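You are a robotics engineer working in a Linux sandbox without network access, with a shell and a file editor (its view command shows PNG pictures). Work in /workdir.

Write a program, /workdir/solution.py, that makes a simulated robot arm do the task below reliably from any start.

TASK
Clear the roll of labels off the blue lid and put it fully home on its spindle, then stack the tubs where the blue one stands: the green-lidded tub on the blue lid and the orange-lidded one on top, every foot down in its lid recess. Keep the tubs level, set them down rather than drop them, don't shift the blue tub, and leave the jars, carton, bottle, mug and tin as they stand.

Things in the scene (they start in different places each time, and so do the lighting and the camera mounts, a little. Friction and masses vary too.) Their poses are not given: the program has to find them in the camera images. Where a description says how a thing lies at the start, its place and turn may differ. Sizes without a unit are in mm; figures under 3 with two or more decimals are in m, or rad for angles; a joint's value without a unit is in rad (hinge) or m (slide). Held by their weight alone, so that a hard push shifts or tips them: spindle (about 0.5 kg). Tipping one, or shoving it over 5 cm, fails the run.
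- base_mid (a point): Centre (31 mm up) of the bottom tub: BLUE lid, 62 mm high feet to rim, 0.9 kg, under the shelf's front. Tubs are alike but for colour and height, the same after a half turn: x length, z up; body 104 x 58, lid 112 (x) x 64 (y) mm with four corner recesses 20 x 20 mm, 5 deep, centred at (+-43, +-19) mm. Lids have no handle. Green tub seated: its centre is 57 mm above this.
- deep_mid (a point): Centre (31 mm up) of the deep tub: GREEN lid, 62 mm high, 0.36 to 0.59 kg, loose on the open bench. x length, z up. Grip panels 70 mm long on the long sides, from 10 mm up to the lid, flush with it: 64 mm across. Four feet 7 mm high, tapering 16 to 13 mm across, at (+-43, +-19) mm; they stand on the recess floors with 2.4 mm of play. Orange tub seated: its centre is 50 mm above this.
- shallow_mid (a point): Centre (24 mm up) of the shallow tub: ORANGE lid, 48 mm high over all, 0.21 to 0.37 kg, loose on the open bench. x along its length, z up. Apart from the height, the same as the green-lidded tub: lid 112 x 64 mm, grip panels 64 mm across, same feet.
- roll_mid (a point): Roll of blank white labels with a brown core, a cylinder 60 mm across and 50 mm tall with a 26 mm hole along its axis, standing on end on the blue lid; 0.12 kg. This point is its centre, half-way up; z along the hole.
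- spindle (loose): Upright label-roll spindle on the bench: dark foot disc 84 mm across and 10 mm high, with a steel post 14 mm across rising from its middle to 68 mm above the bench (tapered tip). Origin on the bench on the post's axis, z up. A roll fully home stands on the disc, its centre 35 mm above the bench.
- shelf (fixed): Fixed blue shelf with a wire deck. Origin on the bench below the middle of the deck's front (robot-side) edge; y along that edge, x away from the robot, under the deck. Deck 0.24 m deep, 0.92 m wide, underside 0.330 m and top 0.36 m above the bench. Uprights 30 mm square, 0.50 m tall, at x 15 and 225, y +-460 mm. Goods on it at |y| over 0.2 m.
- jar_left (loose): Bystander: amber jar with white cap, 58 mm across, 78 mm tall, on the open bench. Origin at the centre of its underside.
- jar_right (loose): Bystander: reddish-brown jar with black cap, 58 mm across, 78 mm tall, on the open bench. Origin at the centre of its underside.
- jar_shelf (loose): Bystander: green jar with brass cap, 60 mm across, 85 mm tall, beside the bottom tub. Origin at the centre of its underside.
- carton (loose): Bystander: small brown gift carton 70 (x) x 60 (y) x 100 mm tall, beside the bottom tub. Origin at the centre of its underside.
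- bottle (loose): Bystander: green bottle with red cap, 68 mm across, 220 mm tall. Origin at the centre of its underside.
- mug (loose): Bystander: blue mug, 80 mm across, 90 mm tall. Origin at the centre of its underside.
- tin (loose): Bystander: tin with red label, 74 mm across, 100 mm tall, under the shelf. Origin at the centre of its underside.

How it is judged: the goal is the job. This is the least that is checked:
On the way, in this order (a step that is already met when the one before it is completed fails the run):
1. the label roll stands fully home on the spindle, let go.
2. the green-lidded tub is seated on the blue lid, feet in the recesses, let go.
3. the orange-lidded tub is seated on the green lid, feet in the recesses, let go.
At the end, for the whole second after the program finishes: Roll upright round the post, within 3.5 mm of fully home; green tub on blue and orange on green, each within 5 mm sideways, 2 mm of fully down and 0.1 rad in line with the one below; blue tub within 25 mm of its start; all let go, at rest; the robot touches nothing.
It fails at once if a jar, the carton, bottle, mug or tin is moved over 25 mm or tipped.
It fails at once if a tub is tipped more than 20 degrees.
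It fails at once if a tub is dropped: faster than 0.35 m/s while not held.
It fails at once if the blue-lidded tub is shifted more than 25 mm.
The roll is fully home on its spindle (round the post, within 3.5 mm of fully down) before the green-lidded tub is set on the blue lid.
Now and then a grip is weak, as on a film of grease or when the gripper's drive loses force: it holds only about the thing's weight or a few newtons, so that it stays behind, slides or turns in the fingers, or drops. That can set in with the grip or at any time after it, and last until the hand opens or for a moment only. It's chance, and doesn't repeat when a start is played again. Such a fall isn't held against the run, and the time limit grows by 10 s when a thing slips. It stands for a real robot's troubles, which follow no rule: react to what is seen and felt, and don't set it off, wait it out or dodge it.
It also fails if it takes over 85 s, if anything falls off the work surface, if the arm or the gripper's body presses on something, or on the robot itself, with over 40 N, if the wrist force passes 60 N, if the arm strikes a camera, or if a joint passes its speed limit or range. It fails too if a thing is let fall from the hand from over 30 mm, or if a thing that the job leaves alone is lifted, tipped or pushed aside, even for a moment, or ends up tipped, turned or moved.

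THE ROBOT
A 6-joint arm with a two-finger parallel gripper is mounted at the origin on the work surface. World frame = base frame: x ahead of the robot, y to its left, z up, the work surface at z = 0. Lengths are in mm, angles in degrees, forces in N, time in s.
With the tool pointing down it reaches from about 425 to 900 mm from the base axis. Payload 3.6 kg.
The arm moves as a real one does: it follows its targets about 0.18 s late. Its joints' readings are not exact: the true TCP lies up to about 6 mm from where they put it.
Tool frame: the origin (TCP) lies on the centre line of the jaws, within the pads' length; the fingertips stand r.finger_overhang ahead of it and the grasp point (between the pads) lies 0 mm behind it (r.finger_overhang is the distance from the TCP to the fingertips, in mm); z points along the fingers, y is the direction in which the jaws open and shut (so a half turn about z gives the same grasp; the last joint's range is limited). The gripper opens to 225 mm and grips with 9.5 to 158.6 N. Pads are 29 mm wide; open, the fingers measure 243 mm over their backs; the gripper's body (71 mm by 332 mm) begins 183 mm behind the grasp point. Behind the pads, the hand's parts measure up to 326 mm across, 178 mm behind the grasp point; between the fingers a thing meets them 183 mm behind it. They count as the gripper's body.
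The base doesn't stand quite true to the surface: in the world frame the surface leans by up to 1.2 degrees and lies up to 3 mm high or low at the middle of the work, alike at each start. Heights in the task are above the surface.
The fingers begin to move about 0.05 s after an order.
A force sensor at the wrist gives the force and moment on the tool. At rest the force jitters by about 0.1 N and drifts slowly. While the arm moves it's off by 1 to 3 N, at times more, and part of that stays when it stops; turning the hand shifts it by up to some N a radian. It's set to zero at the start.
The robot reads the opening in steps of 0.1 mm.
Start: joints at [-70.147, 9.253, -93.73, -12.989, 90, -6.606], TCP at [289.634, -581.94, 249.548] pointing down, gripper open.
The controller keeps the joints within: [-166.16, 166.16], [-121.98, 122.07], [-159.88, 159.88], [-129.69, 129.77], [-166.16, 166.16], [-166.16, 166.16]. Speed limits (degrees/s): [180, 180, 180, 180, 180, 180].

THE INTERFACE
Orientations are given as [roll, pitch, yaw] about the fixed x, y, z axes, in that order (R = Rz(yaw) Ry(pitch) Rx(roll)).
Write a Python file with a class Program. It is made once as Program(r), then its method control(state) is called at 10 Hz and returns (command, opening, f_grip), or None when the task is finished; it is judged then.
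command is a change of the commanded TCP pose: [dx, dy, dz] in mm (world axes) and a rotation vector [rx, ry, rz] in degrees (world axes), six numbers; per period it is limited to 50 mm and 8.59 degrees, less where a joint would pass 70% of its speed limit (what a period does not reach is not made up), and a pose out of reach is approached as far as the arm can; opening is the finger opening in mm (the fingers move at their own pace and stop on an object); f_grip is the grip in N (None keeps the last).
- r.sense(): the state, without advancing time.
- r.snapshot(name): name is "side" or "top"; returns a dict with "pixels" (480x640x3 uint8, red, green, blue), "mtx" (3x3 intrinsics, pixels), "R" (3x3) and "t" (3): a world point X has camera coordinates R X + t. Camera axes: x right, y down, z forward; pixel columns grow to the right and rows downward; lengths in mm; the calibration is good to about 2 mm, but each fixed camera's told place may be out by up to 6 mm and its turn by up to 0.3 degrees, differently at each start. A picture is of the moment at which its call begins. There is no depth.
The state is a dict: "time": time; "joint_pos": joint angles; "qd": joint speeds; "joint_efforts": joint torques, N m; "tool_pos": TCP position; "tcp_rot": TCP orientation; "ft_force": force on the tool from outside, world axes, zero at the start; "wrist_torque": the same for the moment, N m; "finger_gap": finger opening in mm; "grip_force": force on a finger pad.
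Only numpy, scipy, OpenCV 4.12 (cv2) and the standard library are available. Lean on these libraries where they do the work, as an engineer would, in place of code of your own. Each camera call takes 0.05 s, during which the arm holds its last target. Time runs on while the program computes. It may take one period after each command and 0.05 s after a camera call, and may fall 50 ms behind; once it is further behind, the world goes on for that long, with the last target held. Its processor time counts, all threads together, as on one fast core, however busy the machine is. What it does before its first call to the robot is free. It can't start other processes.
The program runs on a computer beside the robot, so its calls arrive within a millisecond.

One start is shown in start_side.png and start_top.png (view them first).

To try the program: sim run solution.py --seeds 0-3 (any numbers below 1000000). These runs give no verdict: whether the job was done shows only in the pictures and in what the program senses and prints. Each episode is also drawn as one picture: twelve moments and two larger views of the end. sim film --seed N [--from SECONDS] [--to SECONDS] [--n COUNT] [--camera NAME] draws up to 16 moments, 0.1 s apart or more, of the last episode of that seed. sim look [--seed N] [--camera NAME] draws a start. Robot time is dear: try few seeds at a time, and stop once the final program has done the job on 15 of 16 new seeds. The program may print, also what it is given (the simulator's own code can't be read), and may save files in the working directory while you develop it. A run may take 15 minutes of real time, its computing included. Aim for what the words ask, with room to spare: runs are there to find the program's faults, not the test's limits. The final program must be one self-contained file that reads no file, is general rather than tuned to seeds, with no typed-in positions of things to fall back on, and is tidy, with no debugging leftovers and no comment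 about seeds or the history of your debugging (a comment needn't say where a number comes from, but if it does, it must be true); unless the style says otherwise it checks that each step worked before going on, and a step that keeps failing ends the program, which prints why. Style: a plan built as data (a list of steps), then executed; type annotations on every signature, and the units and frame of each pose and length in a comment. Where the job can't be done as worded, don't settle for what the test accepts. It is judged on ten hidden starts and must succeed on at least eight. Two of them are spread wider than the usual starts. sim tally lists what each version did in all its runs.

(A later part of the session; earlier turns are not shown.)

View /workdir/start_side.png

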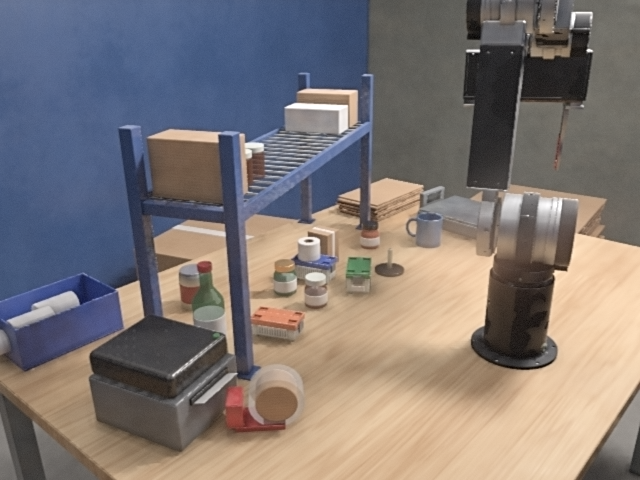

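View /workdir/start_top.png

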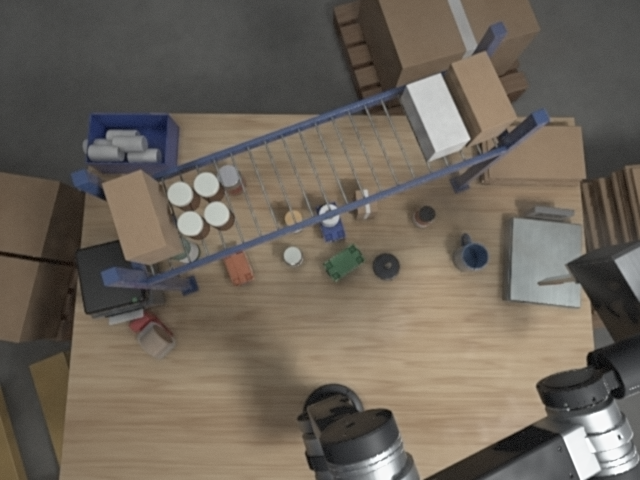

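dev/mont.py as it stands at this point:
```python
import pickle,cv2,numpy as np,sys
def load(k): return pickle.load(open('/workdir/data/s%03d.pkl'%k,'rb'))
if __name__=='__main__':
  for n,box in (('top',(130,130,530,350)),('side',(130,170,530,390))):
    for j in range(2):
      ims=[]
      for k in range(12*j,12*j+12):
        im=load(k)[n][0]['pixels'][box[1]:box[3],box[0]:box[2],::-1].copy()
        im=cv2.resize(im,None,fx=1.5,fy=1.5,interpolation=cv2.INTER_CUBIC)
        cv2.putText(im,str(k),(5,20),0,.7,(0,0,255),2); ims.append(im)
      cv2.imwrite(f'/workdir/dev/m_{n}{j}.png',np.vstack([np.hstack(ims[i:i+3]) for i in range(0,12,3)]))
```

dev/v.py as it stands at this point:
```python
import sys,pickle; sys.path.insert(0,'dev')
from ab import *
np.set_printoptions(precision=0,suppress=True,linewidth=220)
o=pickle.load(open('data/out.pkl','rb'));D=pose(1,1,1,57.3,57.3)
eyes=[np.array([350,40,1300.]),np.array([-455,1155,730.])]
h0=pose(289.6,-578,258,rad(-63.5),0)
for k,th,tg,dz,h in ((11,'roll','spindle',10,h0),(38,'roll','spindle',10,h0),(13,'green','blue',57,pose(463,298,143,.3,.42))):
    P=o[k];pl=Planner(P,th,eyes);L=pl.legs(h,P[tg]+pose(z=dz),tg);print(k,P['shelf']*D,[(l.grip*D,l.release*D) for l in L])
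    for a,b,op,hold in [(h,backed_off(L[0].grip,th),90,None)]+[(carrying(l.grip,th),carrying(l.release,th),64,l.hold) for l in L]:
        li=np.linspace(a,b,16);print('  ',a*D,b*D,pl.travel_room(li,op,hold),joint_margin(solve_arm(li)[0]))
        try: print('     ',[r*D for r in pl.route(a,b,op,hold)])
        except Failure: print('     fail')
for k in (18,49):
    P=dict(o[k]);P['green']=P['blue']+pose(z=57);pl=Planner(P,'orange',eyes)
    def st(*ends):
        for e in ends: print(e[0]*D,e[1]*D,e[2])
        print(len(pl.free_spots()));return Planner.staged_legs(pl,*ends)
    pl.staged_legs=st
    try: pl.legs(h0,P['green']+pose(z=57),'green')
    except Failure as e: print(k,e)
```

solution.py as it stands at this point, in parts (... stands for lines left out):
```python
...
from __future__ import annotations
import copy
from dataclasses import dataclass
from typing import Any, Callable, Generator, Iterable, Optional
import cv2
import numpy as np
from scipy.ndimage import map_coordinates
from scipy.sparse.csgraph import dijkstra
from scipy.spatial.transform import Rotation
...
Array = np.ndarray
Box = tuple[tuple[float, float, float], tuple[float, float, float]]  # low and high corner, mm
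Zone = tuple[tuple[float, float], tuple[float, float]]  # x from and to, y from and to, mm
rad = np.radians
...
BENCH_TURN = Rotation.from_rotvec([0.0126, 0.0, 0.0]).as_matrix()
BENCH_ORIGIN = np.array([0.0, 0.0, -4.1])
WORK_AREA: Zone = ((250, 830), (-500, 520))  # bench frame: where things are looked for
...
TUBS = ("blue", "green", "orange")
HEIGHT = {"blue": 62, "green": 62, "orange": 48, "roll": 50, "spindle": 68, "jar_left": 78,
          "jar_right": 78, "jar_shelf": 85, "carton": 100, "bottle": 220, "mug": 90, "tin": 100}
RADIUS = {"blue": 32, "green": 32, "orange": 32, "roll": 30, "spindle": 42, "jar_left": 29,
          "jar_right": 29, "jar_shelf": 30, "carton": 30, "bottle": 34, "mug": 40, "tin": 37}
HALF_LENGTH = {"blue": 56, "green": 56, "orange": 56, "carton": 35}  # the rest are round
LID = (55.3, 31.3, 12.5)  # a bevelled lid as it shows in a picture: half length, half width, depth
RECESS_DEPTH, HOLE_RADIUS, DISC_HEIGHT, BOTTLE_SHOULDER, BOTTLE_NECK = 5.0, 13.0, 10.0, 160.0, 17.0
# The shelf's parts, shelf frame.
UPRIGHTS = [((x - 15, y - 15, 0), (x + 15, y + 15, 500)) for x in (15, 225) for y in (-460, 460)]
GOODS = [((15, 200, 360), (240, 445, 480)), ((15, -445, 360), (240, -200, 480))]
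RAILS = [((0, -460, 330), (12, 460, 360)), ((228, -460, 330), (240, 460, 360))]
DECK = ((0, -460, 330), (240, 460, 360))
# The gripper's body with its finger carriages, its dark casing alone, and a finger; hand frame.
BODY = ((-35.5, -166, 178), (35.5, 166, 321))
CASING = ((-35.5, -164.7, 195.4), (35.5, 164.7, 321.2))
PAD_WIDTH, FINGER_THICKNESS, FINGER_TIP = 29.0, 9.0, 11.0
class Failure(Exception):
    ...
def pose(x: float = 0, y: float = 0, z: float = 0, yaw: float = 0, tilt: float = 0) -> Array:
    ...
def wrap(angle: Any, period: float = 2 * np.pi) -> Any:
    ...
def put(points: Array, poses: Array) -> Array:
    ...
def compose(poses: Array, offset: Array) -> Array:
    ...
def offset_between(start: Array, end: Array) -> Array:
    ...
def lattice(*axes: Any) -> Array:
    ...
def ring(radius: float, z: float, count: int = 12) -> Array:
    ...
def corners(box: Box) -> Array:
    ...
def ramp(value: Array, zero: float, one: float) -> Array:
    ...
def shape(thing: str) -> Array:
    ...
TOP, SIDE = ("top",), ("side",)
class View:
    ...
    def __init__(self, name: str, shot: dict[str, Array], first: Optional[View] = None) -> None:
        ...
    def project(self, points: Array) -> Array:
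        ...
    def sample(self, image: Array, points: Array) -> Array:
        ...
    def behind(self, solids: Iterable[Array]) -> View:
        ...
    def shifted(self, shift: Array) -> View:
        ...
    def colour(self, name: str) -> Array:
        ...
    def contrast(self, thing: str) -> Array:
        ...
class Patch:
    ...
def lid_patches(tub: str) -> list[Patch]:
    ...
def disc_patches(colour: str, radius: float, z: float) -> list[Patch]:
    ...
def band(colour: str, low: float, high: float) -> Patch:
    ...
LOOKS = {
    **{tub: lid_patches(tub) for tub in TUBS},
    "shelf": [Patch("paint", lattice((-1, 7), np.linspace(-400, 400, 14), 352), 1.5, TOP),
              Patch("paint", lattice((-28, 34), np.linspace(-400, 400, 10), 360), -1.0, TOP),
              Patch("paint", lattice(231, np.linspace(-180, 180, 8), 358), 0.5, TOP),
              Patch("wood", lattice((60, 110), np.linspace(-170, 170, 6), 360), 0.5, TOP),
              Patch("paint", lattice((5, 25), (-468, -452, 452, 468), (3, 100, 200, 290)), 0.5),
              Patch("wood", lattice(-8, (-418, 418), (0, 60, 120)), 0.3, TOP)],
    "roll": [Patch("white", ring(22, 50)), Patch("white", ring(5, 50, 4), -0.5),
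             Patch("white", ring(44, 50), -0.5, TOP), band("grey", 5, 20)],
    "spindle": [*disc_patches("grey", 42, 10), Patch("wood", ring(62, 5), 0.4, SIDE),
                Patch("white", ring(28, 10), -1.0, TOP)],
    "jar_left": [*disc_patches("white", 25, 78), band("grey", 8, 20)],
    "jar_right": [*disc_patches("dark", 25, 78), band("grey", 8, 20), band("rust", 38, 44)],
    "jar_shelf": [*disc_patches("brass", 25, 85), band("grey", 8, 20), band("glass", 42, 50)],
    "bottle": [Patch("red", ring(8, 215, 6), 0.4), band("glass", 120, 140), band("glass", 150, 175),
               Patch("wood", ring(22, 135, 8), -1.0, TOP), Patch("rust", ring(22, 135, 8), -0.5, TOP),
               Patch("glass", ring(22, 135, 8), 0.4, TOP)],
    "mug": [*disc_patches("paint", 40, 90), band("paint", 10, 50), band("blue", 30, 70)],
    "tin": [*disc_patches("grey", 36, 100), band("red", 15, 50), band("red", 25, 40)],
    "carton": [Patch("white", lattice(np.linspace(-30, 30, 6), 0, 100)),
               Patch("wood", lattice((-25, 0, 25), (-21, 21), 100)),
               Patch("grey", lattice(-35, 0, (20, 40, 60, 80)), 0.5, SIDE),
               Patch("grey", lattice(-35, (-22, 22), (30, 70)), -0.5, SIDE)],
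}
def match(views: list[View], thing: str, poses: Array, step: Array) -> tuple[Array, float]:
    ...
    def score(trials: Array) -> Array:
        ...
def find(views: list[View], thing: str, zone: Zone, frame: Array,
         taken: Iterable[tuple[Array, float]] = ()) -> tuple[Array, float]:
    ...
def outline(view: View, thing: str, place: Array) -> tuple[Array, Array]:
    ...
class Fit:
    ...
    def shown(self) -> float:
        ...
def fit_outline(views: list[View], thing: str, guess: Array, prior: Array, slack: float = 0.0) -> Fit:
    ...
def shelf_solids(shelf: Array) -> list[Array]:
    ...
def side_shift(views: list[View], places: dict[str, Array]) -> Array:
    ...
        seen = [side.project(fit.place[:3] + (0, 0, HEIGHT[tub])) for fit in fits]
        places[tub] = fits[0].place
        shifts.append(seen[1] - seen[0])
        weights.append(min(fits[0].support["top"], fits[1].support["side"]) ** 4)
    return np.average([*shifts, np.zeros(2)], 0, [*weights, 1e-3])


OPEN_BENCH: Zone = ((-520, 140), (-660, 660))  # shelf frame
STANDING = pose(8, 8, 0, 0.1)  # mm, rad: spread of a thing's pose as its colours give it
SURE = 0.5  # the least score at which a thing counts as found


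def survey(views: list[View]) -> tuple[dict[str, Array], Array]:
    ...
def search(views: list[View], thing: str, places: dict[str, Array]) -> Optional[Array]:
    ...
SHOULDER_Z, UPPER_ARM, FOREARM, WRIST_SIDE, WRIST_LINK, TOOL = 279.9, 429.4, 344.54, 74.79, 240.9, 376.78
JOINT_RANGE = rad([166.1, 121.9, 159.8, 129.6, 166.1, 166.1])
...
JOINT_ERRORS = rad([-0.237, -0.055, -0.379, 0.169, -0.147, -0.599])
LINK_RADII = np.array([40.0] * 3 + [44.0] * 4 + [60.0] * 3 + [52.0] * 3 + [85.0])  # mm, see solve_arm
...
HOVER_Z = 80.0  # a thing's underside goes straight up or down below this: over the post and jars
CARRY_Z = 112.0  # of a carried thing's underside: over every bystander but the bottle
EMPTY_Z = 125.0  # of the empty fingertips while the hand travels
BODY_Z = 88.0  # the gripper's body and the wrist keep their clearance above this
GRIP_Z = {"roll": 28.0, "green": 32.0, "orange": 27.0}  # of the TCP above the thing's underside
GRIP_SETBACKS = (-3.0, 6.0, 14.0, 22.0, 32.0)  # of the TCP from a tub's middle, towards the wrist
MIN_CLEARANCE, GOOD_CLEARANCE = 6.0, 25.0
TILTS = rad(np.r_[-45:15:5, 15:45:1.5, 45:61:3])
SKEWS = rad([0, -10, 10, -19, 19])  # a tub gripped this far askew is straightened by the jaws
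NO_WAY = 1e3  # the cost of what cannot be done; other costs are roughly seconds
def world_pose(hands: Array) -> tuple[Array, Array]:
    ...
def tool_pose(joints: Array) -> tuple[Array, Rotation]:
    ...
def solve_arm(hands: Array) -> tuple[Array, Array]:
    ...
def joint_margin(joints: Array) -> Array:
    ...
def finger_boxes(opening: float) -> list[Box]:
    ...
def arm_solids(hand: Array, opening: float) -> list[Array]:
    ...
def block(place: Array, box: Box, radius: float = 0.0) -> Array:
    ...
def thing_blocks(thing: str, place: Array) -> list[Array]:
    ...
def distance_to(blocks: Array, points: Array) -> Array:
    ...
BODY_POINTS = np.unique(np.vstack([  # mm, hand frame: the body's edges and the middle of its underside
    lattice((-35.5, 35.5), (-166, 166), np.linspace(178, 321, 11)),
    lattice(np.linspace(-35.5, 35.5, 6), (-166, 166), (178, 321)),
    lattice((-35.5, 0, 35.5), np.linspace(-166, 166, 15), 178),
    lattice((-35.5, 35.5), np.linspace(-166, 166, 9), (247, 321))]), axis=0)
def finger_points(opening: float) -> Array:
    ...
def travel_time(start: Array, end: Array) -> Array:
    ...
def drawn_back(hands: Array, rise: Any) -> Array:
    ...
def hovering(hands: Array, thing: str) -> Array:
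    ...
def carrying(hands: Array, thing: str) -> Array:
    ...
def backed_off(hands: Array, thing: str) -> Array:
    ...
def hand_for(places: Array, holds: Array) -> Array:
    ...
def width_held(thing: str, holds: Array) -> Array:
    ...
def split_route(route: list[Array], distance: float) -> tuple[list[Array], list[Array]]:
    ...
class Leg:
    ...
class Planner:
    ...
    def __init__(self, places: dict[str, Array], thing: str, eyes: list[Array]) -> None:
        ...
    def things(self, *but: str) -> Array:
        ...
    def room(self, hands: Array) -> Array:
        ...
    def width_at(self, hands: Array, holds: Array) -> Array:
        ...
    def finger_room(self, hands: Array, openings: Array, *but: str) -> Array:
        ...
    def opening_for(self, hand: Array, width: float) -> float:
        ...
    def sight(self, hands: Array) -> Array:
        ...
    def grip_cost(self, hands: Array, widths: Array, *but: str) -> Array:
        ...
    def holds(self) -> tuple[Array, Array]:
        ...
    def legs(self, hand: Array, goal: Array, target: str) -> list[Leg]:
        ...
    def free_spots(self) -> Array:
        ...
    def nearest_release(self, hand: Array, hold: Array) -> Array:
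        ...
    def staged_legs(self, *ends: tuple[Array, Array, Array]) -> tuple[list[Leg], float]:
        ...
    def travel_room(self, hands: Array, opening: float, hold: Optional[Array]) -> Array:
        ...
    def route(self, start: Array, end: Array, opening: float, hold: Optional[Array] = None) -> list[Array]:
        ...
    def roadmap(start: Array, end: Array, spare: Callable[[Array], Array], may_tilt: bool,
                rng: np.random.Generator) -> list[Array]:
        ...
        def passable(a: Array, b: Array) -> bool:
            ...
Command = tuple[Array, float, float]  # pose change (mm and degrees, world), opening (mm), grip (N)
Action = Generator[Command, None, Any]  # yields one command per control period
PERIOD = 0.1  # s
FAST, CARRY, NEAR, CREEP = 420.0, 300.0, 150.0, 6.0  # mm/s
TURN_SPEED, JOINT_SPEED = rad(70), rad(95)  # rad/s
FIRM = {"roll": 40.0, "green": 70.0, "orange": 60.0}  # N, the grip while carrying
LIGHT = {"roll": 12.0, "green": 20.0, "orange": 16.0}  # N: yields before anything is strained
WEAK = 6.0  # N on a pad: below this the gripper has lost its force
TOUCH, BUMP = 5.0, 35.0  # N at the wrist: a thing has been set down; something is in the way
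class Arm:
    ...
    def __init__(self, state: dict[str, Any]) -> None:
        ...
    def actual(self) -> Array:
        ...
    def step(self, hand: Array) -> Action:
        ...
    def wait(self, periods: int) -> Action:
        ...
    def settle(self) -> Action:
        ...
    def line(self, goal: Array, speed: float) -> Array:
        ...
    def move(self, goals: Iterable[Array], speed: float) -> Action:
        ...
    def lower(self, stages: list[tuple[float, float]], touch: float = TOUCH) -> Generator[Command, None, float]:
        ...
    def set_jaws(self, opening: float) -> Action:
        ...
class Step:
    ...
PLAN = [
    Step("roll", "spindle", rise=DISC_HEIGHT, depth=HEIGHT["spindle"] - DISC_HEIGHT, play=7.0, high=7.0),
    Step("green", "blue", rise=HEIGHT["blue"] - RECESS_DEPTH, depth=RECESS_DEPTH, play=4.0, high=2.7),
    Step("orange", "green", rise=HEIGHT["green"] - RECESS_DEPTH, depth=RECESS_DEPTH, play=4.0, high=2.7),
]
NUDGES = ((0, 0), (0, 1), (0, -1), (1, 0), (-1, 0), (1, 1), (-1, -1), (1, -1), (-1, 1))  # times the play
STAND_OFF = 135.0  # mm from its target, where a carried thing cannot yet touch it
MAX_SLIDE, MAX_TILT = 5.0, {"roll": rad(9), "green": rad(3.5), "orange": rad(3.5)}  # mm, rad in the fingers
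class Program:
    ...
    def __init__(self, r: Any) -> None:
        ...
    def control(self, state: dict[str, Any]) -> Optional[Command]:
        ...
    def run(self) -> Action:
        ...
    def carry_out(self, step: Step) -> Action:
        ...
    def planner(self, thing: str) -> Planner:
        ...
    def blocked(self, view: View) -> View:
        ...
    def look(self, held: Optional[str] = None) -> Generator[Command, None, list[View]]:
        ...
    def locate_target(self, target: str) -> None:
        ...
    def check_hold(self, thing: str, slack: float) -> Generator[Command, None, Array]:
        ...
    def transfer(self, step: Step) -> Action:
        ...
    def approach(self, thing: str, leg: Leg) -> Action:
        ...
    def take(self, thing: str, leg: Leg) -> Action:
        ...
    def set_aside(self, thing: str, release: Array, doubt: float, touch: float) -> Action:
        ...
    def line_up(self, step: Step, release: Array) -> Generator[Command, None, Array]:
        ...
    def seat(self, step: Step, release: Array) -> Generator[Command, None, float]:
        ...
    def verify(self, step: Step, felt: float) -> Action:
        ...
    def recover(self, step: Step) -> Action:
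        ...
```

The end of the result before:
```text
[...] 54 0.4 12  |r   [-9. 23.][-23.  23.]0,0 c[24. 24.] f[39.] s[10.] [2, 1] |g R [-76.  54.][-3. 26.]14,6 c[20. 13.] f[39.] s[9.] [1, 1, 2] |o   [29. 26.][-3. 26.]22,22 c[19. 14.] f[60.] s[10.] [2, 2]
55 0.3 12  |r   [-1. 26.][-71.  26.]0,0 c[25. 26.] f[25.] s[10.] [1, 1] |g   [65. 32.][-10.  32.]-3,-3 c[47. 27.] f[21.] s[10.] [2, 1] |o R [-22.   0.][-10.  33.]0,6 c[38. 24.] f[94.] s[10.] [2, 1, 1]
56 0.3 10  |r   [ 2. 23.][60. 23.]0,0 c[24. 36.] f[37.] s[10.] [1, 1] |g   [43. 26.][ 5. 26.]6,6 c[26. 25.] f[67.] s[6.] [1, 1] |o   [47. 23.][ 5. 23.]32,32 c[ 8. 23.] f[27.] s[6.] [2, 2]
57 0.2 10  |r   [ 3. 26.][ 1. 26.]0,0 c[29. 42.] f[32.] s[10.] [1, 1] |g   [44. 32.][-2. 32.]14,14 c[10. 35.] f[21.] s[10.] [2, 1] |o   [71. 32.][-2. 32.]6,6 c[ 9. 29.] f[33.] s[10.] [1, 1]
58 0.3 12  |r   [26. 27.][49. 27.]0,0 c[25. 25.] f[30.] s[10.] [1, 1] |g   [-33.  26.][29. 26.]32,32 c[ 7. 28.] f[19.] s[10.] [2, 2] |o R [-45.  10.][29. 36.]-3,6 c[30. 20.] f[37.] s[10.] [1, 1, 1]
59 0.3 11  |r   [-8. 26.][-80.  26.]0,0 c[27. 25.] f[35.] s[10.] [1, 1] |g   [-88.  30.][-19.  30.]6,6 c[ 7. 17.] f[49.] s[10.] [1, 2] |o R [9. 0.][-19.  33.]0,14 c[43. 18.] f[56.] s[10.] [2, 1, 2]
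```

```bash
cd /workdir; export OMP_NUM_THREADS=1 OPENBLAS_NUM_THREADS=1; cat > dev/wd.py <<'E'
import sys,pickle; sys.path.insert(0,'dev')
from ab import *
from mont import load
np.set_printoptions(precision=0,suppress=True,linewidth=200)
o=pickle.load(open('data/out.pkl','rb'));D=pose(1,1,1,57.3,57.3)
T=[]
for k in (15,18,34,38,49,46):
    P=o[k]; print(k,'shelf',P['shelf']*D)
    for t in ('green','orange','spindle','blue','bottle'): print('   ',t,P[t]*D,'shelf frame',offset_between(P['shelf'],P[t])*D, 'r %.0f'%np.hypot(*P[t][:2]))
    im=cv2.resize(load(k)['top'][0]['pixels'][130:400,110:530,::-1],None,fx=1.5,fy=1.5);cv2.putText(im,str(k),(5,20),0,.7,(0,0,255),2);T.append(im)
cv2.imwrite('dev/z.png',np.vstack([np.hstack(T[:3]),np.hstack(T[3:])]))
E
python3 dev/wd.py
```

View /workdir/dev/z.png

```text
15 shelf [534. -24.   0.   2.   0.]
    green [596. 291.  -0.  13.  -0.] shelf frame [ 74. 311.  -0.  11.  -0.] r 663
    orange [ 453. -222.    0.   -1.   -0.] shelf frame [ -89. -195.    0.   -4.   -0.] r 504
    spindle [453.  71.   0.   2.  -0.] shelf frame [-78.  98.   0.  -0.  -0.] r 458
    blue [562. -70.  -0.  -1.   0.] shelf frame [ 26. -47.  -0.  -3.   0.] r 566
    bottle [456. 394.   0.   2.   0.] shelf frame [-62. 420.   0.   0.   0.] r 602
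18 shelf [554. 106.   0. -18.   0.]
    green [468.  44.   0. -80.  -0.] shelf frame [-63. -85.   0. -62.  -0.] r 470
    orange [ 479. -219.   -0.  -47.    0.] shelf frame [  27. -332.   -0.  -30.    0.] r 526
    spindle [552. 400.  -0. -18.  -0.] shelf frame [-92. 280.  -0.  -0.  -0.] r 681
    blue [587. 137.   0. -18.  -0.] shelf frame [21. 40.  0. -0. -0.] r 602
    bottle [425. 460.   0. -18.   0.] shelf frame [-231.  299.    0.    0.    0.] r 627
34 shelf [546. -50.   0.  15.   0.]
    green [ 479. -120.   -0.  101.    0.] shelf frame [-82. -51.  -0.  86.   0.] r 494
    orange [ 488. -350.    0.   -6.    0.] shelf frame [-131. -276.    0.  -21.    0.] r 600
    spindle [466. 214.   0.  15.  -0.] shelf frame [-11. 275.   0.   0.  -0.] r 513
    blue [551.  30.   0.  28.  -0.] shelf frame [25. 76.  0. 13. -0.] r 552
    bottle [357. 348.   0.  15.   0.] shelf frame [-83. 433.   0.   0.   0.] r 499
38 shelf [546.  -4.   0. -17.   0.]
    green [437.  -1.  -0. -92.  -0.] shelf frame [-105.  -28.   -0.  -75.   -0.] r 437
    orange [ 536. -320.    0.   42.    0.] shelf frame [  83. -304.    0.   59.    0.] r 624
    spindle [447. 186.  -0. -17.  -0.] shelf frame [-150.  153.   -0.   -0.   -0.] r 484
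    blue [566. -14.   0. -31.  -0.] shelf frame [ 22.  -3.   0. -14.  -0.] r 566
    bottle [461. 441.   0. -17.   0.] shelf frame [-211.  401.    0.    0.    0.] r 638
49 shelf [541.   4.   0. -15.   0.]
    green [442. -66.  -0. -27.  -0.] shelf frame [-78. -93.  -0. -12.  -0.] r 447
    orange [ 495. -280.    0.  -78.   -0.] shelf frame [  28. -287.    0.  -64.   -0.] r 569
    spindle [356. 244.  -0. -15.  -0.] shelf frame [-240.  184.   -0.   -0.   -0.] r 432
    blue [567.  24.   0. -13.  -0.] shelf frame [20. 26.  0.  2. -0.] r 567
    bottle [503. 405.   0. -15.   0.] shelf frame [-138.  378.    0.    0.    0.] r 646
46 shelf [531.   4.   0. -10.   0.]
    green [431. -29.  -0.  30.  -0.] shelf frame [-94. -50.  -0.  40.  -0.] r 432
    orange [495. 260.  -0.  61.  -0.] shelf frame [-79. 246.  -0.  71.  -0.] r 560
    spindle [ 541. -209.   -0.  -10.   -0.] shelf frame [  45. -208.   -0.   -0.   -0.] r 580
    blue [566.  45.   0.  -5.  -0.] shelf frame [27. 46.  0.  4. -0.] r 568
    bottle [484. 437.   0. -10.   0.] shelf frame [-120.  419.    0.    0.    0.] r 653
```

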